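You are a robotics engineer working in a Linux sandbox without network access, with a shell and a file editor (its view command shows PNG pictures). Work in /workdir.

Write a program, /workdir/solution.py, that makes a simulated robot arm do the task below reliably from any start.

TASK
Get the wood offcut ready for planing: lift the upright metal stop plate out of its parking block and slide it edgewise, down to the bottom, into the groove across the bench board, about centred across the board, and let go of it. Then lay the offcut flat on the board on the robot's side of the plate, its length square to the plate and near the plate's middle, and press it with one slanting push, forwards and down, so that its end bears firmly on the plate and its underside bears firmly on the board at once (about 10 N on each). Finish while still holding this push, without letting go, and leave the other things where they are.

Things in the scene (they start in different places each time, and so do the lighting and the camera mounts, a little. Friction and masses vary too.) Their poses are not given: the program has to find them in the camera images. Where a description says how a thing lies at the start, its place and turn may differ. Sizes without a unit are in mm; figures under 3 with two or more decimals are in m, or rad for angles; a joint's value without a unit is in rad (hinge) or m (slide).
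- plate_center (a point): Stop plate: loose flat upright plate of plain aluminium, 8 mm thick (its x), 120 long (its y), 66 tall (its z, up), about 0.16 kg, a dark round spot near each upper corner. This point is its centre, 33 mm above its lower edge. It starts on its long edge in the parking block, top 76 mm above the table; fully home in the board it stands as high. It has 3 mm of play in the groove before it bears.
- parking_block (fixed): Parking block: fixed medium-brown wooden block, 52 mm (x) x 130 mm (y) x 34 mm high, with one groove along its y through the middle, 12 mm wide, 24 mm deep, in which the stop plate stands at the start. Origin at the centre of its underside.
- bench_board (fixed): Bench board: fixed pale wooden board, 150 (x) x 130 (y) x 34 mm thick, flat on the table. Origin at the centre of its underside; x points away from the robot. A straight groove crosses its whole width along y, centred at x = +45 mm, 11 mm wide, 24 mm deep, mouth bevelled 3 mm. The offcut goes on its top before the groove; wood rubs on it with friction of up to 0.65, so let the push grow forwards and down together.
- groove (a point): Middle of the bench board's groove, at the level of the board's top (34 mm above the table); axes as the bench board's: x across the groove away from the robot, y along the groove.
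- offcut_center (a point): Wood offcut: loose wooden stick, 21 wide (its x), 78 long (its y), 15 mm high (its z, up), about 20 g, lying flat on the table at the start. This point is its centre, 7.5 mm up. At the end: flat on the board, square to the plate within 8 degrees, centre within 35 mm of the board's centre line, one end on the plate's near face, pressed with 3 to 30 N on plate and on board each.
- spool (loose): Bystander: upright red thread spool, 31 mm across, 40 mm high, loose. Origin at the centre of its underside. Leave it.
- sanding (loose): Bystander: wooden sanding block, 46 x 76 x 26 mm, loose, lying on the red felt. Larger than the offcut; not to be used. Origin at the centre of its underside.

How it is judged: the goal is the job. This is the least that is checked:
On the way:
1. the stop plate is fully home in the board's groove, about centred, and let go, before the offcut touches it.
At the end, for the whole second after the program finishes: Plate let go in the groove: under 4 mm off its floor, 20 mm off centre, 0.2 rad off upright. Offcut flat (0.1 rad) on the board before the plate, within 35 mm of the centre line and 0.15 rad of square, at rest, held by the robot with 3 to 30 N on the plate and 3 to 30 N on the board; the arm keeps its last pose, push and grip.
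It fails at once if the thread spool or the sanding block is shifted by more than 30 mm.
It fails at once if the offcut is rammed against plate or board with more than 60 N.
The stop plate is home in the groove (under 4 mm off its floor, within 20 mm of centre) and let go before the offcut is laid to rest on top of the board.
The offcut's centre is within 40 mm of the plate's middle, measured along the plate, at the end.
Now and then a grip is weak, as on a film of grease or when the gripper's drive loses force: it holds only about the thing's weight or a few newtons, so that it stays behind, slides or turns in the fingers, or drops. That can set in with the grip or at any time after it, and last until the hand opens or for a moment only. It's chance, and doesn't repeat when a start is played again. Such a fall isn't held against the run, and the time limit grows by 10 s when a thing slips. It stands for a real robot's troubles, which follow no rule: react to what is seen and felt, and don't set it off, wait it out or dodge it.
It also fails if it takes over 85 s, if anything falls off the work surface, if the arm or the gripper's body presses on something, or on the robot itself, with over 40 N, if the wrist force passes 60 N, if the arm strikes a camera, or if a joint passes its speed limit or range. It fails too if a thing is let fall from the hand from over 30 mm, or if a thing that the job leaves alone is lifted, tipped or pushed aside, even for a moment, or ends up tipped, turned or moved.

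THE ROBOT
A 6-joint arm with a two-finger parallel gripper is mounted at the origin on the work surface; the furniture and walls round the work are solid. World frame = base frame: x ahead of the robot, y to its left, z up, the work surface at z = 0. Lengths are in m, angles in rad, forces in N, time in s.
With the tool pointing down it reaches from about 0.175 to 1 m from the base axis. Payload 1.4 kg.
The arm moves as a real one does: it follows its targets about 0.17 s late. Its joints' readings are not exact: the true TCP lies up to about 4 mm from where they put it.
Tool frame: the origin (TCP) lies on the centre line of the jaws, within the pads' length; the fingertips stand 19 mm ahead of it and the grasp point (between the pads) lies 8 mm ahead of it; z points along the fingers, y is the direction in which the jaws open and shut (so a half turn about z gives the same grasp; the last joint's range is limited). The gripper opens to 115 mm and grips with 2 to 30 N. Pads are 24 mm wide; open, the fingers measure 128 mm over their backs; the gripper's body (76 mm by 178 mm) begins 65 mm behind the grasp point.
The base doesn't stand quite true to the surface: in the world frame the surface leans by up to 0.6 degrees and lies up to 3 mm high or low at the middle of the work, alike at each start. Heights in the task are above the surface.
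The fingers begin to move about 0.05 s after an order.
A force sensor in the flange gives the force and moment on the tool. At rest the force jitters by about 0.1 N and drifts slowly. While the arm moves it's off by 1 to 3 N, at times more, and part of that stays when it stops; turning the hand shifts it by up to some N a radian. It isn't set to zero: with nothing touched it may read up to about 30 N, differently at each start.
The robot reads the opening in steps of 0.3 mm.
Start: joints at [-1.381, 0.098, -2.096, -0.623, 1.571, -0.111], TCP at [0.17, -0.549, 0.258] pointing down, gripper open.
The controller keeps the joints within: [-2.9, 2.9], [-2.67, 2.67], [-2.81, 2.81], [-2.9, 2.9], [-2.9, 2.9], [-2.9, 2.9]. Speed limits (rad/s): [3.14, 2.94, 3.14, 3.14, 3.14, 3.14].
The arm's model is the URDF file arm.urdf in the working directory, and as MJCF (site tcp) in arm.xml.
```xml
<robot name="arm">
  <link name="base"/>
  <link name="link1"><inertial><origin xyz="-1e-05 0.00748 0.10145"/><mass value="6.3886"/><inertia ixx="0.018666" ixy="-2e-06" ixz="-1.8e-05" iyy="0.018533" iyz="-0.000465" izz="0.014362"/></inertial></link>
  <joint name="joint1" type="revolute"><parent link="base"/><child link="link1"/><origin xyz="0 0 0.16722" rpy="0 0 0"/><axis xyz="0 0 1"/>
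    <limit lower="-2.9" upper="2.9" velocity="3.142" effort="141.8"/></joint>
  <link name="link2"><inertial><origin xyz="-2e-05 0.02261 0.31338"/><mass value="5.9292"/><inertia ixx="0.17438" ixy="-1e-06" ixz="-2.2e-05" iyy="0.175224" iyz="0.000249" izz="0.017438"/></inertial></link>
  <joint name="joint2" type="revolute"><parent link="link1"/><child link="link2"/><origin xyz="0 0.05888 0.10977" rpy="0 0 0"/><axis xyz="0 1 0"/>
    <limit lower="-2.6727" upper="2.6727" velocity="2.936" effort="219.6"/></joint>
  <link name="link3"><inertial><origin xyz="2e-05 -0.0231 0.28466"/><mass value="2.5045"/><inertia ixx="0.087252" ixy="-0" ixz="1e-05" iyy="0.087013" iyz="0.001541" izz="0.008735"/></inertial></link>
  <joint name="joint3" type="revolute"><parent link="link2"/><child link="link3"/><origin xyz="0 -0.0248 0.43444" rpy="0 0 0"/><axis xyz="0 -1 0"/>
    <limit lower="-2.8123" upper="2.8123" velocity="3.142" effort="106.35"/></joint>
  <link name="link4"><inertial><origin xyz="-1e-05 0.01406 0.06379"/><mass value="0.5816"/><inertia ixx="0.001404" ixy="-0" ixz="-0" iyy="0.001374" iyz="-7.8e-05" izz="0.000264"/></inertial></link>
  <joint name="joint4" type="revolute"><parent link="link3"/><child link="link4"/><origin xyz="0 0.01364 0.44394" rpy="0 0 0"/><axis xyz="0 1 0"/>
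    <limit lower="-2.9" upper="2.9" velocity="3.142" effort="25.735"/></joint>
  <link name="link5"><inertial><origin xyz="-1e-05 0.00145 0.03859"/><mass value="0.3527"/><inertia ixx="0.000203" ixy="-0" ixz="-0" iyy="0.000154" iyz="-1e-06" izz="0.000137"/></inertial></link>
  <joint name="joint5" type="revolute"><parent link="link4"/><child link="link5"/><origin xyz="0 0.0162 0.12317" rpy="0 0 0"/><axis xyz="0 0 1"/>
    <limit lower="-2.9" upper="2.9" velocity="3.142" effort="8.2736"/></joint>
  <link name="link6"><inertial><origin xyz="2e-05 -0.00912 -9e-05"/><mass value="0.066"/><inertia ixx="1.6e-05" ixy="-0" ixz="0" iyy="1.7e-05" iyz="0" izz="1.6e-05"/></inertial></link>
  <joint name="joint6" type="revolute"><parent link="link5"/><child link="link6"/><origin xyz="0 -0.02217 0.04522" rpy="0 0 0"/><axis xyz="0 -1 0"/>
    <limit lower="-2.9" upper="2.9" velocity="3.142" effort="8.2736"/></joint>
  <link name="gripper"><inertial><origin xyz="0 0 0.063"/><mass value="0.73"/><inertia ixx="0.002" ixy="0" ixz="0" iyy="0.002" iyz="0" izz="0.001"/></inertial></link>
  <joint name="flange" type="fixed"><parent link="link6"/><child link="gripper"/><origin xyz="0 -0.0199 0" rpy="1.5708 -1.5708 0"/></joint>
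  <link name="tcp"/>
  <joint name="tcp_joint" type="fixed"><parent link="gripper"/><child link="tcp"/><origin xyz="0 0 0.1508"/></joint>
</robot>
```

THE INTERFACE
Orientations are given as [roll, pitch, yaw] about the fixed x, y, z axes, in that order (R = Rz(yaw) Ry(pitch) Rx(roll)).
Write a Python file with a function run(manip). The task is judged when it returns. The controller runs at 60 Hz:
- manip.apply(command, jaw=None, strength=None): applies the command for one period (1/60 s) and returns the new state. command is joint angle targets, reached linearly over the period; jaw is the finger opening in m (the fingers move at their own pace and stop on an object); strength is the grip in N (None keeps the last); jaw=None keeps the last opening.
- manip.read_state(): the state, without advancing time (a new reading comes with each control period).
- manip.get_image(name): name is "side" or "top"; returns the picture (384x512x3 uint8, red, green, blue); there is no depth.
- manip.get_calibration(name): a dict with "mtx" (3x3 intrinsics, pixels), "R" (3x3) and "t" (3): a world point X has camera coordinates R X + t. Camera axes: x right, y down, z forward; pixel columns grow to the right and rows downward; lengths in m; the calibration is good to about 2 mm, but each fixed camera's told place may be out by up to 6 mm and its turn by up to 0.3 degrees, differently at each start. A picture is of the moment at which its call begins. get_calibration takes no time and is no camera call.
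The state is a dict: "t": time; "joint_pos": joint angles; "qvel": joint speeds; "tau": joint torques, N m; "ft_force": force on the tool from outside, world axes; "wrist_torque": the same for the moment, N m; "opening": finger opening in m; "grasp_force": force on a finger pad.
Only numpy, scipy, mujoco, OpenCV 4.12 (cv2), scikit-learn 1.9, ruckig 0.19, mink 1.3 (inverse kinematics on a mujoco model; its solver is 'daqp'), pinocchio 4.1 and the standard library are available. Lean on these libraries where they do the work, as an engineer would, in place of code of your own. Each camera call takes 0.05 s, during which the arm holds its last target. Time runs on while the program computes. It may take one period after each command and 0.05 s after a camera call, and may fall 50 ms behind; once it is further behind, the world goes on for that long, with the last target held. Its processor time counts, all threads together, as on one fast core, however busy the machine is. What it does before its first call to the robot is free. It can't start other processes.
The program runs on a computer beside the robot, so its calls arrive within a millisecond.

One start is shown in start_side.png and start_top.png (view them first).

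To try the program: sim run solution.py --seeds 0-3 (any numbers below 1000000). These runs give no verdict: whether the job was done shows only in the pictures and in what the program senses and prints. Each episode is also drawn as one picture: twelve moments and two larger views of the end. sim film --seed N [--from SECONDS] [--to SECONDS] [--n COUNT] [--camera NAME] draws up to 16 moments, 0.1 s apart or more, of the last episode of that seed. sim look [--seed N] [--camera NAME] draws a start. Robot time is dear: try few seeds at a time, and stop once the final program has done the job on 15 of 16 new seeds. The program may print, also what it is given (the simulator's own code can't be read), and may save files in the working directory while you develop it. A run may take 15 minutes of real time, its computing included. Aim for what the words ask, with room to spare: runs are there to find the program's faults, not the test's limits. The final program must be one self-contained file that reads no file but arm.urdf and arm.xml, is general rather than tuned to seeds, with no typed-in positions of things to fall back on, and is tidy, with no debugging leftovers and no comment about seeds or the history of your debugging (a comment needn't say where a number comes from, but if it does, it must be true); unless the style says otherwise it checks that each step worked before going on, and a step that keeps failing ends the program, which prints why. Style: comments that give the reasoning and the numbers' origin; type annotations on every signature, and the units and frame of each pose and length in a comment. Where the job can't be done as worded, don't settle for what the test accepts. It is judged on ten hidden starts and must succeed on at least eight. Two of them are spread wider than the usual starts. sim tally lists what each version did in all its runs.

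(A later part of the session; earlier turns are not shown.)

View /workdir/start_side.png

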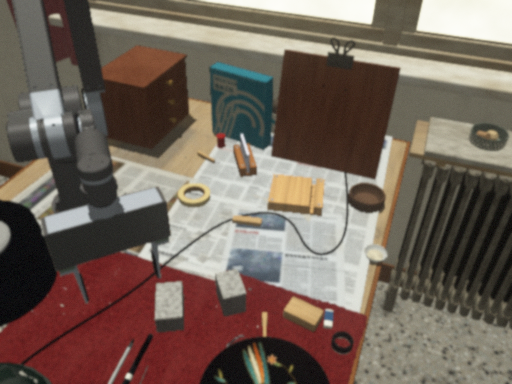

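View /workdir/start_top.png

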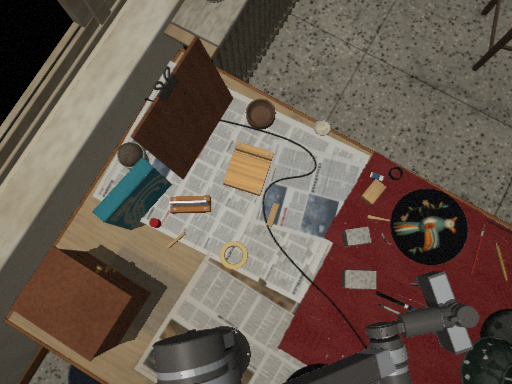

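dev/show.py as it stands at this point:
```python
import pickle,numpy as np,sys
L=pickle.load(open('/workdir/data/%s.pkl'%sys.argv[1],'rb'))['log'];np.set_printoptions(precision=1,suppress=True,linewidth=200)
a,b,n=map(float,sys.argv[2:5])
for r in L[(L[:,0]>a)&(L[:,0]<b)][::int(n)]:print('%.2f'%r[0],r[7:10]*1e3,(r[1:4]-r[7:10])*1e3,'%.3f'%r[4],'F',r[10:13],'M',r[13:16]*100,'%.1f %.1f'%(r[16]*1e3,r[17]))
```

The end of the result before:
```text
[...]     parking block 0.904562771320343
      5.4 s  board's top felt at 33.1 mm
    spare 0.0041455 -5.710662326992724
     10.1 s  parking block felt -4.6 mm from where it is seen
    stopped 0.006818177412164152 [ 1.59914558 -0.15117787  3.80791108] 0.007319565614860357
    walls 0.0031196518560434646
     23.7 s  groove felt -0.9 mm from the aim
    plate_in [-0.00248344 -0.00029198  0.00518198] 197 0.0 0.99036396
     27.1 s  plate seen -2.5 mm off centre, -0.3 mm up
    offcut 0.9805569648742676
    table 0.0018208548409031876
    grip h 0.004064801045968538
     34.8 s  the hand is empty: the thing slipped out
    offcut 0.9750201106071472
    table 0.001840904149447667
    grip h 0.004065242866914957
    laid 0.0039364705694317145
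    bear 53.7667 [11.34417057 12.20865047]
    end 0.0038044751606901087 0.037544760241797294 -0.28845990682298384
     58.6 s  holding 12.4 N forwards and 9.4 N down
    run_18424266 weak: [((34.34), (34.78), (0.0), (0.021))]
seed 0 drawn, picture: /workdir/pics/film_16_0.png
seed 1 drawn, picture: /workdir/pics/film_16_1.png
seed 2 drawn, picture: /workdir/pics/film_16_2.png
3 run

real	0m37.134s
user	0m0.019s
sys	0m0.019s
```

View /workdir/pics/film_16_0.png

```bash
cd /workdir; python dev/show.py run_18417368 26.5 29.4 8; echo; python dev/show.py run_18416326 37 47.5 7; echo;  python dev/show.py run_18424266 31.5 35 5; echo; python dev/show.py run_18424266 51 58.6 7
```

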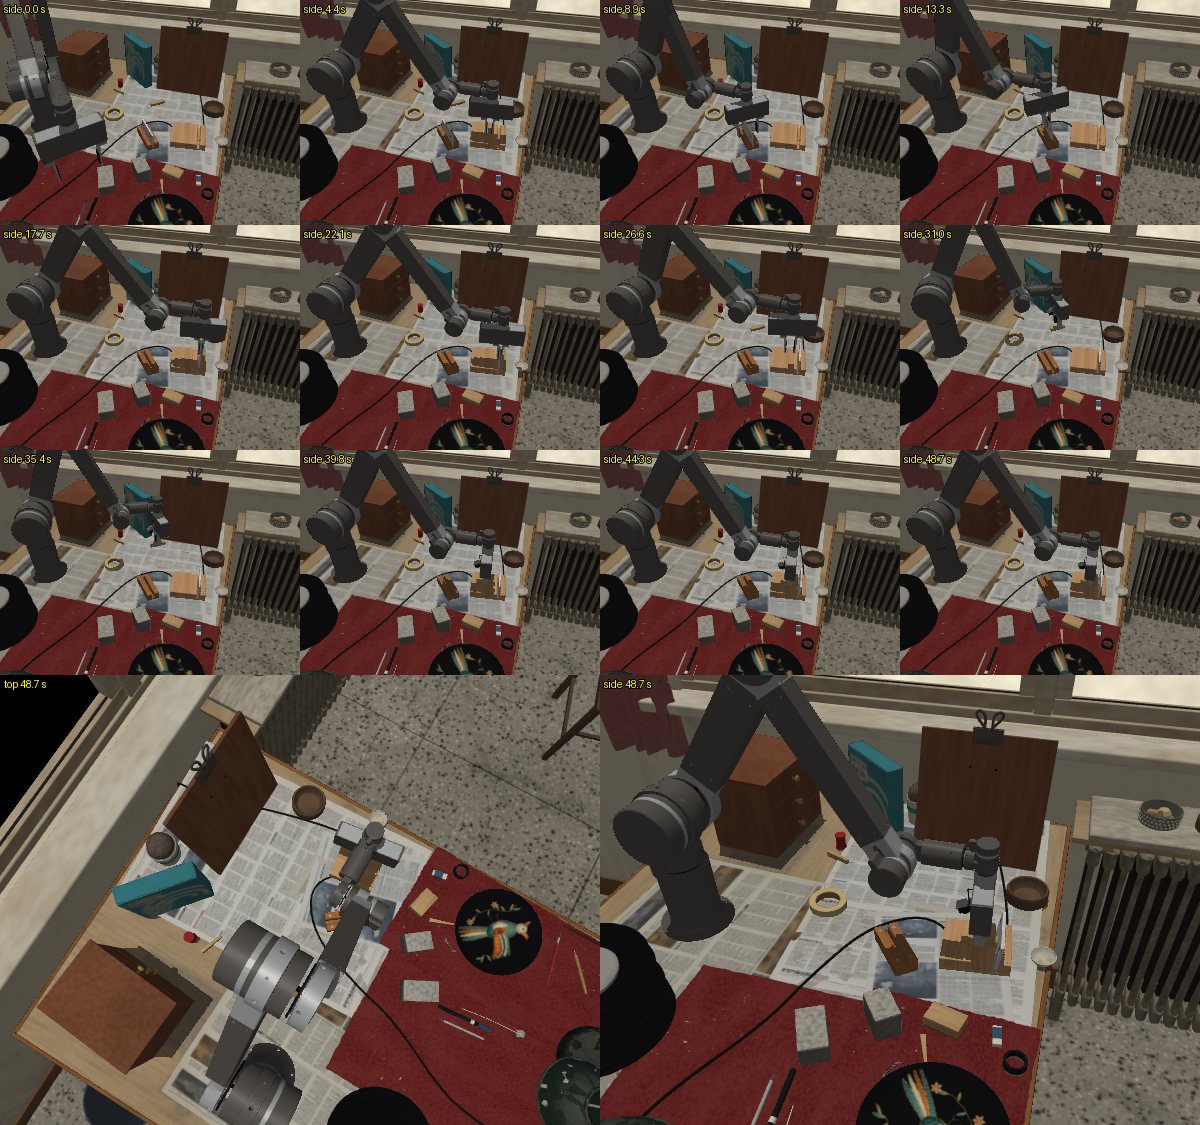

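```text
26.51 [ 192.6 -531.7  232.1] [-22.1 -16.5   5.5] -1.270 F [-4.1 -0.   1.3] M [-6.1  8.9 -4.2] 30.0 0.0
26.64 [ 174.  -545.2  236.1] [-3.8 -3.2  1.5] -1.270 F [-3.7 -0.1  2.1] M [-4.8  6.1 -4.7] 30.0 0.0
27.30 [ 170.6 -548.2  237.7] [-0.3 -0.2 -0. ] -1.270 F [-3.   0.2  1.5] M [ 1.   0.4 -3.8] 30.0 0.0
27.43 [ 170.4 -548.3  237.6] [ 2.6  5.3 -1.4] -1.248 F [-3.   0.3  1.6] M [ 0.7  0.8 -4.7] 43.1 0.0
27.57 [ 172.4 -544.2  235.9] [11.2 21.7 -5.1] -1.166 F [-3.7 -0.9  2.3] M [-5.1  3.2 -5.2] 45.9 0.0
27.70 [ 181.8 -525.8  230.6] [20.6 39.7 -9.5] -1.020 F [-4.1 -1.3  2.9] M [-4.8  3.6 -7.2] 45.9 0.0
27.83 [ 199.4 -492.7  222. ] [ 28.1  55.  -13.8] -0.826 F [-6.1 -1.5  3.2] M [-4.5  4.2 -8.8] 45.9 0.0
27.97 [ 223.  -447.2  210.1] [ 30.2  59.3 -15.1] -0.626 F [-6.9 -2.1  2.1] M [ -2.2   3.2 -10.5] 45.9 0.0
28.10 [ 248.6 -397.7  197.3] [ 30.4  59.8 -15.6] -0.426 F [-7.  -1.7  2.5] M [ -0.4   2.9 -12.6] 45.9 0.0
28.23 [ 274.5 -348.1  184.3] [ 30.3  60.1 -15.9] -0.226 F [-8.8 -3.1  2.8] M [ -1.1   4.1 -14.1] 45.9 0.0
28.37 [ 300.4 -298.5  171.2] [ 30.2  60.3 -16.1] -0.026 F [-9.2 -5.9  1.6] M [ -1.3   3.3 -15.6] 45.9 0.0
28.50 [ 326.3 -248.9  158.6] [ 30.1  60.6 -16.7] 0.174 F [-9.1 -6.4  2.7] M [ -1.8   4.8 -16.2] 45.9 0.0
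28.63 [ 352.3 -199.4  145.9] [ 29.6  60.3 -17.1] 0.371 F [-11.8  -9.3   1.9] M [ -1.7   4.8 -16.6] 45.9 0.0
28.77 [ 377.2 -150.7  132.8] [ 25.   50.9 -14.4] 0.528 F [-10.6  -9.6   4. ] M [ -1.6   2.2 -16.4] 45.9 0.0
28.90 [ 396.7 -109.3  120.5] [17.6 33.  -8.4] 0.622 F [ -9.6 -11.5   2.9] M [  0.7   2.6 -14.8] 45.9 0.0
29.03 [408.5 -84.9 113.1] [-13.  -27.8   8.7] 0.477 F [ -8.5 -10.    1.7] M [ 12.1  -4.  -13.4] 45.9 0.0
29.17 [ 396.5 -108.9  117.7] [-17.7 -36.1  12.7] 0.347 F [-10.1 -10.3   1.2] M [ -2.3   2.5 -13.8] 44.3 0.0
29.30 [ 383.1 -138.8  130.4] [-4.3 -6.2 -0. ] 0.347 F [-11.9 -10.8   2.1] M [-11.   10.3 -14.7] 40.2 0.0

37.01 [ 592.3 -256.7   89.3] [ 2.  -8.4  0.7] -0.395 F [-0.2  3.3 -0.4] M [7.9 3.3 3.7] 20.7 30.0
37.12 [ 593.5 -262.8   89.6] [ 0.7 -2.3  0.2] -0.395 F [-1.1  3.3  0.3] M [10.7  2.6  3.4] 20.7 30.0
37.24 [ 593.8 -263.8   89.7] [ 0.4 -1.3 -3.4] -0.395 F [-1.1  3.4  0.2] M [11.2  3.6  3.4] 20.7 30.0
37.36 [ 594.1 -264.    87.9] [ 0.1 -1.1 -6.2] -0.395 F [-0.7  3.7  0.4] M [12.   3.1  3.3] 20.7 30.0
37.48 [ 594.2 -264.4   83.4] [ 0.  -0.7 -6.4] -0.395 F [-0.9  3.3  0.1] M [12.   2.8  3.6] 20.7 30.0
37.59 [ 594.1 -264.6   78.2] [ 0.2 -0.5 -5.9] -0.395 F [-0.9  3.3 -0.2] M [11.4  3.   3. ] 20.7 30.0
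37.71 [ 594.2 -264.9   73.6] [ 0.1 -0.2 -5.9] -0.395 F [-1.2  3.5  0.3] M [12.6  4.4  3.7] 20.7 30.0
37.83 [ 594.3 -265.1   69.2] [-0.  -0.  -6.2] -0.395 F [-1.2  4.1  0.2] M [12.6  3.6  3.7] 20.7 30.0
37.94 [ 594.3 -265.1   64.7] [-0.1  0.  -6.3] -0.395 F [-1.   3.7  0.3] M [13.4  3.6  3.6] 20.7 30.0
38.06 [ 594.3 -265.1   60. ] [-0.   0.  -6.3] -0.395 F [-1.3  4.   0.2] M [12.3  3.7  3. ] 20.7 30.0
38.17 [ 594.2 -265.1   55.3] [ 0.  0. -6.] -0.395 F [-1.1  3.2  0.4] M [10.7  2.8  2.7] 20.7 30.0
38.29 [ 594.  -265.    50.6] [ 0.3 -0.1 -2.5] -0.395 F [-0.7  4.1 -0.4] M [12.9  2.2  2.8] 20.7 30.0
38.41 [ 593.8 -264.8   48. ] [ 0.5 -0.3  0.1] -0.395 F [-0.8  3.4  0.3] M [11.9  2.9  3.6] 20.7 30.0
38.52 [ 594.1 -265.    48.1] [ 0.1 -0.1  0.1] -0.395 F [-0.9  3.6  0.3] M [11.9  2.5  3.1] 20.7 30.0
38.64 [ 594.3 -265.1   48.2] [-0.   0.  -0.1] -0.395 F [-1.   3.7 -0.1] M [12.7  3.4  3.9] 20.7 30.0
38.76 [ 594.3 -265.1   48.2] [-0.   0.  -0.2] -0.395 F [-0.1 -0.   0. ] M [0.4 0.1 0.1] 20.7 30.0
38.88 [ 594.4 -265.2   48.3] [-0.1  0.1 -0.9] -0.395 F [-0.1  0.  -0. ] M [-0.1  0.1  0.6] 20.7 30.0
38.99 [ 594.5 -265.2   48.1] [-0.2  0.1 -1.5] -0.395 F [ 0.   0.4 -0. ] M [0.7 0.  0.6] 20.7 30.0
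39.11 [ 594.3 -265.2   47.2] [-0.1  0.1 -1.3] -0.395 F [-0.3  0.8  0. ] M [2.1 1.5 0.7] 20.7 30.0
39.23 [ 594.2 -265.1   46.2] [ 0. -0. -1.] -0.395 F [-0.5  0.4 -0.1] M [ 1.   1.1 -0.1] 20.7 30.0
39.34 [ 594.3 -265.1   45.5] [ 0.  -0.  -0.9] -0.395 F [-0.2  0.3 -0. ] M [ 1.4  1.  -0.3] 20.7 30.0
39.46 [ 594.3 -265.1   44.8] [-0.  0. -1.] -0.395 F [-0.   0.1  0.3] M [-0.  -0.2  0.1] 20.7 30.0
39.58 [ 594.3 -265.1   44.1] [-0. -0. -1.] -0.395 F [ 0.1  0.3 -0.1] M [ 0.6 -0.2  0.1] 20.7 30.0
39.69 [ 594.3 -265.1   43.4] [-0. -0. -1.] -0.395 F [-0.1  0.2  0.4] M [0.9 0.6 0.7] 20.7 30.0
39.81 [ 594.3 -265.1   42.7] [-0.  -0.  -0.9] -0.395 F [-0.2 -0.   0.4] M [ 0.7 -0.3  0. ] 20.7 30.0
39.92 [ 594.3 -265.1   42. ] [-0.  -0.  -0.9] -0.395 F [0.  0.2 0.5] M [1.1 0.5 0.1] 20.7 30.0
40.04 [ 594.3 -265.1   41.3] [-0. -0. -1.] -0.395 F [-0.1  0.3 -0.1] M [ 0.5 -0.4  0.3] 20.7 30.0
40.16 [ 594.3 -265.1   40.6] [-0.  -0.  -0.9] -0.395 F [-0.1 -0.  -0.1] M [ 0.1 -0.2 -0.3] 20.7 30.0
40.27 [ 594.3 -265.1   39.9] [-0.  -0.  -0.9] -0.395 F [-0.  -0.1  0.2] M [-0.1  0.4  0.1] 20.7 30.0
40.39 [ 594.3 -265.1   39.2] [-0.  -0.  -0.9] -0.395 F [-0.2  0.1  0.1] M [ 0.3 -0.5  0.2] 20.7 30.0
40.51 [ 594.3 -265.1   38.5] [-0.  -0.  -0.9] -0.395 F [-0.1  0.1  0.2] M [1.1 1.6 0.3] 20.7 30.0
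40.62 [ 594.3 -265.1   37.8] [-0.  -0.  -0.9] -0.395 F [0.1 0.4 0. ] M [ 1.5 -0.7  0.8] 20.7 30.0
40.74 [ 594.3 -265.1   37.1] [-0.  -0.  -0.9] -0.395 F [-0.2  0.2  0.4] M [1.4 0.6 0.7] 20.7 30.0
40.86 [ 594.3 -265.1   36.4] [-0. -0. -1.] -0.395 F [-0.4  0.4  0.3] M [1.3 1.1 0.6] 20.7 30.0
40.98 [ 594.7 -265.3   36.2] [-0.4  0.2  0. ] -0.395 F [-1.   0.3  3.6] M [ 7.3 22.3  0.2] 20.7 30.0
41.09 [ 594.8 -265.4   36.2] [-0.6  0.3 -0. ] -0.395 F [-1.1  0.2  3.6] M [ 6.4 22.2  0.5] 20.7 30.0
41.21 [ 594.8 -265.4   36.2] [-0.   0.1  0. ] -0.395 F [-0.2 -0.   3.6] M [-0.9  7.6  1. ] 20.7 30.0
41.33 [ 594.8 -265.4   36.2] [ 0.6 -0.2  0.1] -0.395 F [-1.   0.6  4.8] M [ 7.7 25.2  0.3] 20.7 30.0
41.44 [ 595.  -265.5   36.2] [ 1.1 -0.3  0.1] -0.395 F [-0.5  0.5  1.6] M [ 4.4 12.2 -0.1] 20.7 30.0
41.56 [ 595.5 -265.8   36.3] [ 1.3 -0.3 -0. ] -0.395 F [-0.5  0.4  0.2] M [2.  2.1 0.1] 20.7 30.0
41.67 [ 596.2 -266.2   36.3] [ 1.2 -0.2 -0. ] -0.395 F [-0.5  0.4  0. ] M [1.9 4.5 0.6] 20.7 30.0
41.79 [ 597.  -266.6   36.3] [ 1.1 -0.  -0.1] -0.395 F [-0.7  0.3  0.4] M [1.8 5.3 0.1] 20.7 30.0
41.91 [ 597.6 -267.    36.3] [ 1.1  0.1 -0.1] -0.395 F [-0.6  0.3  0.6] M [ 2.5  6.5 -0.5] 20.7 30.0
42.02 [ 598.3 -267.3   36.2] [ 1.   0.1 -0.1] -0.395 F [-0.5  0.   0.6] M [1.3 8.6 0.2] 20.7 30.0
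42.14 [ 599.1 -267.4   36.2] [ 0.9 -0.1 -0.1] -0.395 F [-0.5 -0.1  0.6] M [1.1 9.3 0.3] 20.7 30.0
42.26 [ 599.8 -267.5   36.2] [ 0.9 -0.2 -0.1] -0.395 F [-0.4  0.   0.9] M [ 1.8 11.2 -0.1] 20.7 30.0
42.38 [ 600.5 -267.7   36.2] [ 0.8 -0.3 -0.1] -0.395 F [-0.7 -0.3  1.3] M [ 1.9 13.9 -0.4] 20.7 30.0
42.49 [ 601.1 -268.    36.2] [ 0.8 -0.3 -0.1] -0.395 F [-0.7 -0.2  1.7] M [ 3.2 14.9 -0.3] 20.7 30.0
42.61 [ 601.8 -268.3   36.2] [ 0.8 -0.3 -0.1] -0.395 F [-0.8 -0.   2.1] M [ 2.6 15.9 -0.3] 20.7 30.0
42.73 [ 602.4 -268.6   36.2] [ 0.8 -0.3 -0.1] -0.395 F [-0.7  0.1  2.1] M [ 3.2 16.8 -0. ] 20.7 30.0
42.84 [ 603.  -268.9   36.1] [ 0.8 -0.3 -0.1] -0.395 F [-0.4  0.4  2.5] M [ 5.  17.3  0.3] 20.7 30.0
42.96 [ 603.7 -269.1   36.1] [ 0.8 -0.3 -0.1] -0.395 F [-0.9  0.3  2.3] M [ 3.9 18.6  0.2] 20.7 30.0
43.08 [ 604.3 -269.4   36.1] [ 0.8 -0.3 -0.1] -0.395 F [-0.9  0.2  2.7] M [ 4.  19.1  0.3] 20.7 30.0
43.19 [ 605.  -269.7   36.1] [ 0.8 -0.3 -0.1] -0.395 F [-0.7  0.3  2.6] M [ 4.3 18.2  0.2] 20.7 30.0
43.31 [ 605.6 -269.9   36.1] [ 0.8 -0.3 -0. ] -0.395 F [-0.8  0.1  2.8] M [ 5.2 18.6  0.4] 20.7 30.0
43.42 [ 606.2 -270.2   36.1] [ 0.8 -0.4 -0. ] -0.395 F [-1.1  0.6  2.3] M [ 4.6 19.7  0.6] 20.7 30.0
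43.54 [ 606.8 -270.5   36.1] [ 0.9 -0.4 -0. ] -0.395 F [-1.2  0.4  2.5] M [ 4.6 19.6  0.3] 20.7 30.0
43.66 [ 607.5 -270.7   36.1] [ 0.9 -0.4  0. ] -0.395 F [-1.2  0.3  2.8] M [ 4.5 20.2  0.5] 20.7 30.0
43.77 [ 608.1 -271.    36.1] [ 0.9 -0.4  0. ] -0.395 F [-1.3  0.5  2.7] M [ 5.  19.7  0.5] 20.7 30.0
43.89 [ 608.7 -271.2   36.1] [ 0.9 -0.4  0. ] -0.395 F [-1.1  0.2  2.3] M [ 4.2 18.8  0.1] 20.7 30.0
44.01 [ 609.4 -271.5   36.1] [ 0.9 -0.4  0.1] -0.395 F [-1.1 -0.2  2.5] M [ 4.2 20.7  0.3] 20.7 30.0
44.12 [ 610.  -271.8   36.1] [ 0.9 -0.4  0.1] -0.395 F [-1.1 -0.1  2.2] M [ 3.9 21.7 -0.3] 20.7 30.0
44.24 [ 610.4 -272.    36.1] [ 1.2 -0.5  0.2] -0.395 F [-5.6  2.2  7.3] M [ 41.3 106.5   2.7] 20.7 30.0
44.36 [ 610.7 -272.2   36. ] [ 1.4 -0.6  0.3] -0.395 F [-7.8  3.1  7.7] M [ 55.5 138.3   2.5] 20.7 30.0
44.48 [ 610.8 -272.2   36. ] [ 1.  -0.4  0.5] -0.395 F [-12.2   5.2  12.3] M [ 88.6 217.6   3.7] 20.7 30.0
44.59 [ 610.8 -272.2   36. ] [ 0.5 -0.2  0.7] -0.395 F [-12.    5.2  12.7] M [ 89.1 217.8   4.3] 20.7 30.0
44.71 [ 610.8 -272.2   36. ] [ 0.2 -0.   0.9] -0.395 F [-12.    5.   12.5] M [ 86.9 214.4   4.1] 20.7 30.0
44.83 [ 610.8 -272.2   36. ] [-0.  0.  1.] -0.395 F [-7.2  2.4  8. ] M [ 41.5 126.7   3.5] 20.7 30.0
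44.94 [ 610.7 -272.1   36.1] [ 0.1 -0.1  1. ] -0.395 F [-4.5  1.2  5.4] M [19.3 79.5  1.5] 20.7 30.0
45.06 [ 610.7 -272.1   36.1] [ 0.3 -0.2  1. ] -0.395 F [-4.2  1.   5.1] M [16.4 74.2  1.4] 20.7 30.0
45.17 [ 610.7 -272.1   36.1] [ 0.5 -0.4  0.9] -0.395 F [-4.3  0.9  5.3] M [16.9 74.6  1.4] 20.7 30.0
45.29 [ 610.7 -272.1   36.1] [ 0.8 -0.5  0.8] -0.395 F [-4.2  0.9  5.1] M [17.  74.7  0.8] 20.7 30.0
45.41 [ 610.7 -272.1   36.1] [ 1.1 -0.7  0.7] -0.395 F [-5.8  1.9  5.4] M [ 32.3 104.3   1.3] 20.7 30.0
45.52 [ 610.7 -272.2   36.1] [ 1.3 -0.8  0.6] -0.395 F [-6.9  2.3  5.7] M [ 42.5 122.7   0.9] 20.7 30.0
45.64 [ 610.8 -272.2   36. ] [ 1.3 -0.9  0.5] -0.395 F [-9.8  3.9  9. ] M [ 70.  176.3   2.2] 20.7 30.0
45.76 [ 610.8 -272.2   36. ] [ 1.3 -0.8  0.5] -0.395 F [-11.9   4.9  11.3] M [ 88.  212.2   2.9] 20.7 30.0
45.88 [ 610.8 -272.2   36. ] [ 1.2 -0.8  0.5] -0.395 F [-12.1   5.2  11.6] M [ 90.8 217.1   3.2] 20.7 30.0
45.99 [ 610.8 -272.2   36. ] [ 1.1 -0.8  0.5] -0.395 F [-12.2   5.2  11.6] M [ 90.9 217.1   3.5] 20.7 30.0
46.11 [ 610.8 -272.2   36. ] [ 1.  -0.7  0.5] -0.395 F [-12.1   5.1  11.6] M [ 91.  217.2   3.2] 20.7 30.0
46.23 [ 610.8 -272.2   36. ] [ 0.9 -0.7  0.5] -0.395 F [-12.1   5.2  11.7] M [ 91.1 217.9   3.3] 20.7 30.0
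46.34 [ 610.8 -272.2   36. ] [ 0.9 -0.6  0.5] -0.395 F [-12.2   5.1  11.6] M [ 90.9 216.7   2.8] 20.7 30.0
46.46 [ 610.8 -272.2   36. ] [ 0.8 -0.6  0.5] -0.395 F [-12.1   5.1  11.6] M [ 90.7 217.5   3.4] 20.7 30.0
46.58 [ 610.8 -272.2   36. ] [ 0.7 -0.6  0.5] -0.395 F [-11.9   5.1  11.6] M [ 90.6 217.    3.4] 20.7 30.0
46.69 [ 610.8 -272.2   36. ] [ 0.7 -0.6  0.5] -0.395 F [-11.7   5.   11.5] M [ 86.  209.5   2.6] 20.7 30.0
46.81 [ 610.8 -272.2   36. ] [ 0.7 -0.6  0.5] -0.395 F [-11.6   5.   11.6] M [ 85.9 208.7   3.3] 20.7 30.0
46.92 [ 610.8 -272.2   36. ] [ 0.7 -0.6  0.5] -0.395 F [-11.7   4.9  11.5] M [ 86.7 208.8   2.9] 20.7 30.0
47.04 [ 610.8 -272.2   36. ] [ 0.7 -0.6  0.5] -0.395 F [-11.5   4.9  11.5] M [ 86.1 209.1   3.2] 20.7 30.0
47.16 [ 610.8 -272.2   36. ] [ 0.7 -0.6  0.5] -0.395 F [-11.6   4.9  11.5] M [ 86.1 208.4   3.3] 20.7 30.0
47.27 [ 610.8 -272.2   36. ] [ 0.7 -0.6  0.5] -0.395 F [-11.6   4.9  11.6] M [ 86.4 209.2   2.9] 20.7 30.0

31.51 [483.2  27.   13.2] [-0.  -0.  -1.9] -0.286 F [0.7 0.3 0.5] M [-0.1  0.2  0.9] 45.9 0.0
31.59 [483.2  27.   12.2] [-0.  -0.  -1.9] -0.286 F [0.4 0.  0. ] M [-0.5  0.2  0.2] 45.9 0.0
31.68 [483.2  27.   11.2] [-0.  -0.  -1.9] -0.286 F [0.5 0.3 1.2] M [-0.7  0.7 -0. ] 45.9 0.0
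31.76 [483.2  27.   10.2] [-0.  -0.  -1.9] -0.286 F [0.6 0.2 0.7] M [-1.2  0.6  1. ] 45.9 0.0
31.84 [483.2  27.    9.2] [-0.  -0.  -1.9] -0.286 F [0.6 0.4 0.3] M [-1.4  0.3 -0. ] 45.9 0.0
31.93 [483.2  27.    8.2] [-0.  -0.  -1.9] -0.286 F [0.3 0.6 0.6] M [-0.9  0.3 -0.1] 45.9 0.0
32.01 [483.2  27.    7.2] [-0.  -0.  -1.1] -0.286 F [0.2 0.4 0.3] M [-1.3  0.1  0.6] 45.9 0.0
32.09 [483.1  27.    6.4] [ 0.1 -0.  -0.2] -0.286 F [0.3 0.2 0.2] M [-0.4  0.3  0.4] 45.9 0.0
32.17 [483.1  27.1   6.1] [ 0.1 -0.  -0.1] -0.286 F [0.4 0.4 0.3] M [-0.5  0.5  0.6] 45.9 0.0
32.26 [483.2  27.    6.1] [ 0.  -0.  -0.7] -0.286 F [0.4 0.3 0.3] M [-1.2  0.4  0.2] 45.9 0.0
32.34 [483.4  27.    6. ] [-0.1 -0.  -1.1] -0.286 F [0.6 0.3 0.5] M [-0.5 -0.5  0.4] 45.9 0.0
32.42 [483.4  27.    5.6] [-0.2 -0.  -1.2] -0.286 F [0.2 0.1 0.4] M [-0.5  0.3 -0.1] 45.9 0.0
32.51 [483.3  27.    5. ] [-0.1 -0.  -1. ] -0.286 F [-0.2 -0.   0.5] M [-0.7  0.3  0. ] 45.9 0.0
32.59 [483.2  27.    4.4] [ 0.  -0.  -0.9] -0.286 F [-0.1 -0.1  0.7] M [-1.   0.8  0.1] 45.9 0.0
32.67 [483.2  27.1   3.8] [ 0.  -0.  -0.9] -0.286 F [0.3 0.1 0.5] M [-0.6  0.1  0. ] 45.9 0.0
32.76 [483.2  27.    3.4] [ 0.  -0.  -0.9] -0.286 F [0.  0.1 0.7] M [-0.8  0.2  0.6] 45.9 0.0
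32.84 [483.2  27.    2.9] [ 0.  -0.  -0.9] -0.286 F [0.1 0.4 0.6] M [-1.1  0.8  0.5] 45.9 0.0
32.92 [483.2  27.    2.4] [-0.  -0.  -0.9] -0.286 F [0.2 0.1 0.7] M [-1.   0.3 -0.1] 45.9 0.0
33.01 [483.2  27.    1.9] [-0.  -0.  -0.9] -0.286 F [0.4 0.  0.6] M [-0.6  0.5  0.3] 45.9 0.0
33.09 [483.2  27.    1.4] [-0.  -0.  -0.9] -0.286 F [0.3 0.2 0.8] M [-1.3  0.8  0.3] 45.9 0.0
33.17 [483.3  27.1   1. ] [-0.1 -0.  -1. ] -0.286 F [-1.9 -0.1  4.6] M [ 7.3 38.   4.6] 45.9 2.9
33.26 [483.3  27.    0.9] [-0.1 -0.   0.3] -0.286 F [-10.5   0.1  16.6] M [ 18.5 203.   10. ] 45.9 7.8
33.34 [483.3  27.    0.9] [-0.1 -0.   2.1] -0.286 F [-8.9  0.  13.9] M [ 15.9 170.4   8.6] 45.9 6.1
33.42 [483.2  27.    1.1] [ 0.  -0.   3.6] -0.286 F [-0.1  0.1  0.5] M [0.8 3.9 1. ] 45.9 0.0
33.51 [483.3  27.    2.4] [-0.1 -0.   2.6] -0.286 F [0.2 0.2 0.2] M [-1.   0.3  0.7] 45.9 0.0
33.59 [483.9  27.    4.2] [-0.7  0.   0.7] -0.286 F [0.  0.4 0.2] M [-0.9 -0.5  0.1] 45.9 0.0
33.67 [484.   27.    5.1] [-0.7  0.  -0.1] -0.286 F [ 0.4 -0.2  0.2] M [0.2 0.4 0.5] 45.9 0.0
33.76 [483.6  27.    5.1] [-0.4  0.  -0.1] -0.286 F [ 0.2 -0.3  0.3] M [-0.9  0.9  0.5] 45.9 0.0
33.84 [483.4  27.    5. ] [-0.2 -0.  -0. ] -0.286 F [0.4 0.1 0.2] M [-0.1  0.4  0.8] 45.9 0.0
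33.92 [483.3  27.    4.9] [-0.1 -0.   0. ] -0.286 F [ 0.4 -0.1  0.1] M [0.1 0.7 1.2] 38.6 0.0
34.01 [483.3  27.    4.9] [-0.  -0.   0.1] -0.286 F [ 0.6 -0.2  0.1] M [-1.2  0.9  0.7] 26.2 0.0
34.09 [483.3  27.    4.9] [-0.  -0.   0.1] -0.286 F [ 0.7 -0.1  0.2] M [-0.2 -0.4  0.7] 21.1 5.0
34.17 [483.3  27.    4.9] [-0.  -0.   0.1] -0.286 F [ 0.8 -0.1  0. ] M [ 0.3 -1.1  1.1] 21.1 5.0
34.26 [483.2  27.1   4.9] [-0.  -0.   0.1] -0.286 F [ 0.8 -0.   0.4] M [ 0.2 -0.3  0.7] 21.1 5.3
34.34 [483.2  27.1   4.9] [ 0.  -0.   0.1] -0.286 F [0.7 0.  0.2] M [ 0.7 -0.7  1.1] 21.1 1.2
34.42 [483.2  27.1   4.9] [ 0.1 -0.   0.9] -0.286 F [0.7 0.  0.2] M [-0.3 -0.5  0.9] 21.1 1.2
34.51 [483.   27.1   5. ] [ 0.2 -0.   4.7] -0.286 F [ 0.8  0.1 -0.2] M [0.1 0.  1. ] 21.1 1.2
34.59 [482.6  27.1   6.3] [ 0.6 -0.1 11.6] -0.286 F [ 0.4  0.7 -0.7] M [0.2 0.3 0.5] 21.1 1.2
34.67 [482.1  27.1  10.5] [ 1.1 -0.1 18.8] -0.286 F [ 0.5  0.4 -1.1] M [-0.2 -0.4  0.5] 21.1 1.2
34.76 [482.1  27.1  19. ] [ 1.1 -0.1 22.9] -0.286 F [-0.1  0.3 -1. ] M [ 0.9 -0.5  0.6] 10.8 0.0
34.84 [482.7  27.1  30.5] [ 0.5 -0.1 13.8] -0.286 F [ 0.2 -0.1 -0. ] M [0.  0.9 0.2] 3.2 0.0
34.92 [484.5  27.   41.5] [-1.2  0.1  2.8] -0.286 F [0.  0.2 0.4] M [ 0.1 -0.7  0.4] 12.4 0.0

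51.02 [ 586.6 -139.7   37.1] [ 0.8 -0.3  0.1] -0.374 F [-1.   0.6  3.9] M [ 7.1 15.4 -1.1] 20.7 30.0
51.13 [ 586.8 -139.8   37.1] [ 1.2 -0.5  0.1] -0.374 F [-0.3  0.5  0.2] M [ 0.2  1.2 -0.9] 20.7 30.0
51.25 [ 587.5 -140.    37.2] [ 1.2 -0.5 -0.1] -0.374 F [-0.5  0.7 -0.1] M [-0.1 -0.3 -1. ] 20.7 30.0
51.37 [ 588.3 -140.3   37.2] [ 1.  -0.4 -0.1] -0.374 F [-0.3  0.5 -0.2] M [ 0.2 -0.8 -0.9] 20.7 30.0
51.48 [ 589.  -140.6   37.1] [ 0.9 -0.4 -0. ] -0.374 F [-0.3  0.3  0.6] M [ 1.4  2.6 -0.4] 20.7 30.0
51.60 [ 589.7 -140.8   37.1] [ 0.9 -0.4 -0.1] -0.374 F [-0.3  0.4  0.4] M [ 1.   3.1 -0.6] 20.7 30.0
51.72 [ 590.4 -141.1   37.1] [ 0.8 -0.4 -0.1] -0.374 F [-0.7  0.1  0.7] M [ 1.6  4.  -1. ] 20.7 30.0
51.83 [ 591.1 -141.3   37.1] [ 0.8 -0.4 -0.1] -0.374 F [-1.   0.5  0.5] M [ 3.   4.7 -1.6] 20.7 30.0
51.95 [ 591.8 -141.6   37.1] [ 0.8 -0.4 -0.1] -0.374 F [-0.8  0.5  1.1] M [ 3.   5.8 -1.3] 20.7 30.0
52.07 [ 592.5 -141.8   37. ] [ 0.8 -0.4 -0.1] -0.374 F [-0.5  0.7  1.5] M [ 4.1  7.6 -0.9] 20.7 30.0
52.18 [ 593.1 -142.1   37. ] [ 0.8 -0.3 -0.1] -0.374 F [-0.4  1.   1.8] M [ 4.9  9.3 -1.2] 20.7 30.0
52.30 [ 593.8 -142.4   37. ] [ 0.8 -0.3 -0.1] -0.374 F [-0.7  0.6  1.8] M [ 4.6  9.8 -1.2] 20.7 30.0
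52.42 [ 594.4 -142.6   37. ] [ 0.8 -0.3 -0.1] -0.374 F [-1.   0.6  2. ] M [ 5.2 10.1 -0.8] 20.7 30.0
52.53 [ 595.1 -142.9   37. ] [ 0.8 -0.3 -0.1] -0.374 F [-0.8  0.4  2.3] M [ 5.8 11.1 -0.4] 20.7 30.0
52.65 [ 595.8 -143.1   37. ] [ 0.8 -0.3 -0.1] -0.374 F [-1.2  0.6  2.4] M [ 5.9 11.8 -1.3] 20.7 30.0
52.77 [ 596.4 -143.3   37. ] [ 0.8 -0.3 -0.1] -0.374 F [-1.3  0.3  2.4] M [ 6.6 12.  -1. ] 20.7 30.0
52.88 [ 597.  -143.6   37. ] [ 0.8 -0.4 -0.1] -0.374 F [-1.5  0.2  2.6] M [ 6.6 11.8 -0.7] 20.7 30.0
53.00 [ 597.7 -143.8   37. ] [ 0.8 -0.4 -0.1] -0.374 F [-1.1  0.2  3. ] M [ 7.8 12.2 -1.8] 20.7 30.0
53.12 [ 598.3 -144.1   37. ] [ 0.8 -0.3 -0. ] -0.374 F [-1.2  0.6  2.8] M [ 7.4 12.3 -1.2] 20.7 30.0
53.23 [ 598.9 -144.4   37. ] [ 0.9 -0.3 -0. ] -0.374 F [-1.3  0.6  2.9] M [ 7.2 11.9 -1. ] 20.7 30.0
53.35 [ 599.6 -144.7   37. ] [ 0.9 -0.3  0. ] -0.374 F [-1.6  0.6  2.8] M [ 6.5 11.5 -1.4] 20.7 30.0
53.47 [ 600.2 -144.9   37. ] [ 0.9 -0.3  0. ] -0.374 F [-1.5  0.7  2.5] M [ 9.3 16.2 -1.3] 20.7 30.0
53.58 [ 600.6 -145.1   37. ] [ 1.1 -0.4  0.1] -0.374 F [-6.6  2.4  7.7] M [ 37.2 106.2   0.1] 20.7 30.0
53.70 [ 601.  -145.2   36.9] [ 1.4 -0.6  0.2] -0.374 F [-6.9  2.9  8.2] M [ 44.3 111.2   0.7] 20.7 30.0
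53.82 [ 601.2 -145.2   36.9] [ 1.4 -0.6  0.4] -0.374 F [-12.5   5.   14.2] M [ 79.9 216.9   0.7] 20.7 30.0
53.93 [ 601.2 -145.2   36.9] [ 0.8 -0.3  0.7] -0.374 F [-14.1   5.2  16. ] M [ 88.4 243.    0.5] 20.7 30.0
54.05 [ 601.2 -145.2   36.9] [ 0.3 -0.1  1. ] -0.374 F [-14.2   5.4  16.1] M [ 88.1 242.    1.1] 20.7 30.0
54.17 [ 601.2 -145.2   36.9] [-0.  -0.   1.2] -0.374 F [-7.8  3.1  8.6] M [ 49.6 123.    0.4] 20.7 30.0
54.28 [ 601.  -145.2   37. ] [ 0.2 -0.1  1.2] -0.374 F [-4.   1.9  4.5] M [25.2 55.7  0.3] 20.7 30.0
54.40 [ 601.  -145.2   37. ] [ 0.4 -0.2  1.1] -0.374 F [-2.6  1.5  2.6] M [18.2 32.9  0.6] 20.7 30.0
54.52 [ 600.9 -145.1   37. ] [ 0.8 -0.3  1. ] -0.374 F [-1.8  1.2  0.7] M [12.8 20.8 -0. ] 20.7 30.0
54.63 [ 600.9 -145.1   37. ] [ 1.2 -0.4  0.8] -0.374 F [-1.6  1.1  0.5] M [12.5 20.7  0.8] 20.7 30.0
54.75 [ 601.  -145.2   37. ] [ 1.6 -0.5  0.5] -0.374 F [-2.7  1.5  0.2] M [18.9 38.3  0.6] 20.7 30.0
54.87 [ 601.1 -145.2   37.1] [ 1.8 -0.6  0.2] -0.374 F [-5.9  2.5  0.1] M [38.5 99.   0.8] 20.7 30.0
54.98 [ 601.2 -145.2   37. ] [ 1.9 -0.6  0.1] -0.374 F [-10.4   3.9   4.1] M [ 63.5 168.3   1.4] 20.7 30.0
55.10 [ 601.2 -145.2   36.9] [ 1.7 -0.6  0. ] -0.374 F [-13.7   5.    8.4] M [ 84.9 229.8   0.7] 20.7 30.0
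55.22 [ 601.2 -145.2   36.9] [ 1.5 -0.6 -0. ] -0.374 F [-14.    5.    9.4] M [ 86.  236.1   1.1] 20.7 30.0
55.33 [ 601.2 -145.2   36.9] [ 1.3 -0.5 -0.1] -0.374 F [-14.1   5.    9.3] M [ 87.  236.5   0.7] 20.7 30.0
55.45 [ 601.2 -145.2   36.9] [ 1.1 -0.5 -0.1] -0.374 F [-14.    5.    9.4] M [ 86.7 236.2   0.7] 20.7 30.0
55.57 [ 601.2 -145.2   37. ] [ 1.  -0.4 -0.2] -0.374 F [-14.2   5.    9.1] M [ 87.  237.2   0.3] 20.7 30.0
55.68 [ 601.2 -145.2   37. ] [ 0.8 -0.4 -0.2] -0.374 F [-12.4   4.5   7.6] M [ 77.7 209.7   0.5] 20.7 30.0
55.80 [ 601.2 -145.2   37. ] [ 0.7 -0.4 -0.4] -0.374 F [-11.    4.1   6. ] M [ 69.6 183.1   0.3] 20.7 30.0
55.92 [ 601.2 -145.2   37. ] [ 0.7 -0.4 -0.5] -0.374 F [-10.6   3.8   5.8] M [ 66.8 176.8   0.9] 20.7 30.0
56.03 [ 601.2 -145.2   37. ] [ 0.7 -0.4 -0.5] -0.374 F [-12.3   4.3   8.2] M [ 76.4 207.7   1.2] 20.7 30.0
56.15 [ 601.2 -145.2   37. ] [ 0.7 -0.4 -0.5] -0.374 F [-12.5   4.5   8.5] M [ 78.5 212.5   0.7] 20.7 30.0
56.27 [ 601.2 -145.2   37. ] [ 0.7 -0.4 -0.5] -0.374 F [-12.5   4.5   8.5] M [ 78.5 213.2   0.7] 20.7 30.0
56.38 [ 601.2 -145.2   37. ] [ 0.7 -0.4 -0.5] -0.374 F [-12.5   4.6   8.5] M [ 78.7 213.2   0.9] 20.7 30.0
56.50 [ 601.2 -145.2   37. ] [ 0.7 -0.4 -0.5] -0.374 F [-12.5   4.5   8.4] M [ 78.5 214.1   0.8] 20.7 30.0
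56.62 [ 601.2 -145.2   36.9] [ 0.7 -0.4 -0.5] -0.374 F [-12.6   4.5   8.5] M [ 78.2 213.8   1. ] 20.7 30.0
56.73 [ 601.2 -145.2   36.9] [ 0.7 -0.4 -0.5] -0.374 F [-12.6   4.6   8.6] M [ 78.5 213.5   0.4] 20.7 30.0
56.85 [ 601.2 -145.2   36.9] [ 0.7 -0.4 -0.6] -0.374 F [-12.7   4.6   8.5] M [ 78.6 213.5   0.5] 20.7 30.0
56.97 [ 601.2 -145.2   37. ] [ 0.6 -0.3 -0.7] -0.374 F [-12.    4.4   8. ] M [ 76.  205.3   0.7] 20.7 30.0
57.08 [ 601.2 -145.2   37. ] [ 0.5 -0.3 -0.7] -0.374 F [-11.9   4.3   8.3] M [ 75.1 202.4   0.7] 20.7 30.0
57.20 [ 601.2 -145.2   36.9] [ 0.4 -0.3 -0.8] -0.374 F [-12.1   4.4   8.6] M [ 76.4 205.8   0.6] 20.7 30.0
57.32 [ 601.2 -145.2   36.9] [ 0.3 -0.3 -0.9] -0.374 F [-12.1   4.2   8.9] M [ 76.1 204.8   0.4] 20.7 30.0
57.43 [ 601.2 -145.2   36.9] [ 0.3 -0.3 -0.9] -0.374 F [-12.    4.3   8.8] M [ 74.3 201.2  -0.1] 20.7 30.0
57.55 [ 601.2 -145.2   36.9] [ 0.2 -0.3 -1. ] -0.374 F [-11.7   4.4   8.9] M [ 74.3 200.1   0.5] 20.7 30.0
57.67 [ 601.2 -145.2   36.9] [ 0.1 -0.3 -1.1] -0.374 F [-11.8   4.3   9. ] M [ 74.6 199.2   0.3] 20.7 30.0
57.78 [ 601.2 -145.2   36.9] [ 0.1 -0.3 -1.1] -0.374 F [-11.7   4.2   9.3] M [ 74.  199.6   0.1] 20.7 30.0
57.90 [ 601.2 -145.3   36.9] [ 0.1 -0.3 -1.1] -0.374 F [-11.6   4.3   9.5] M [ 73.5 198.7   0.3] 20.7 30.0
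58.02 [ 601.2 -145.2   36.9] [ 0.1 -0.3 -1.1] -0.374 F [-11.6   4.2   9.5] M [ 73.8 197.9  -0.2] 20.7 30.0
58.13 [ 601.2 -145.2   36.9] [ 0.1 -0.3 -1.1] -0.374 F [-11.7   4.4   9.4] M [ 73.5 198.3   1. ] 20.7 30.0
58.25 [ 601.2 -145.2   36.9] [ 0.1 -0.3 -1.1] -0.374 F [-11.6   4.3   9.3] M [ 73.8 198.3   0.4] 20.7 30.0
58.37 [ 601.2 -145.2   36.9] [ 0.1 -0.3 -1.1] -0.374 F [-11.7   4.3   9.5] M [ 73.7 198.3  -0.3] 20.7 30.0
58.48 [ 601.2 -145.3   36.9] [ 0.1 -0.3 -1.1] -0.374 F [-11.7   4.3   9.3] M [ 73.5 198.3  -0.5] 20.7 30.0
```

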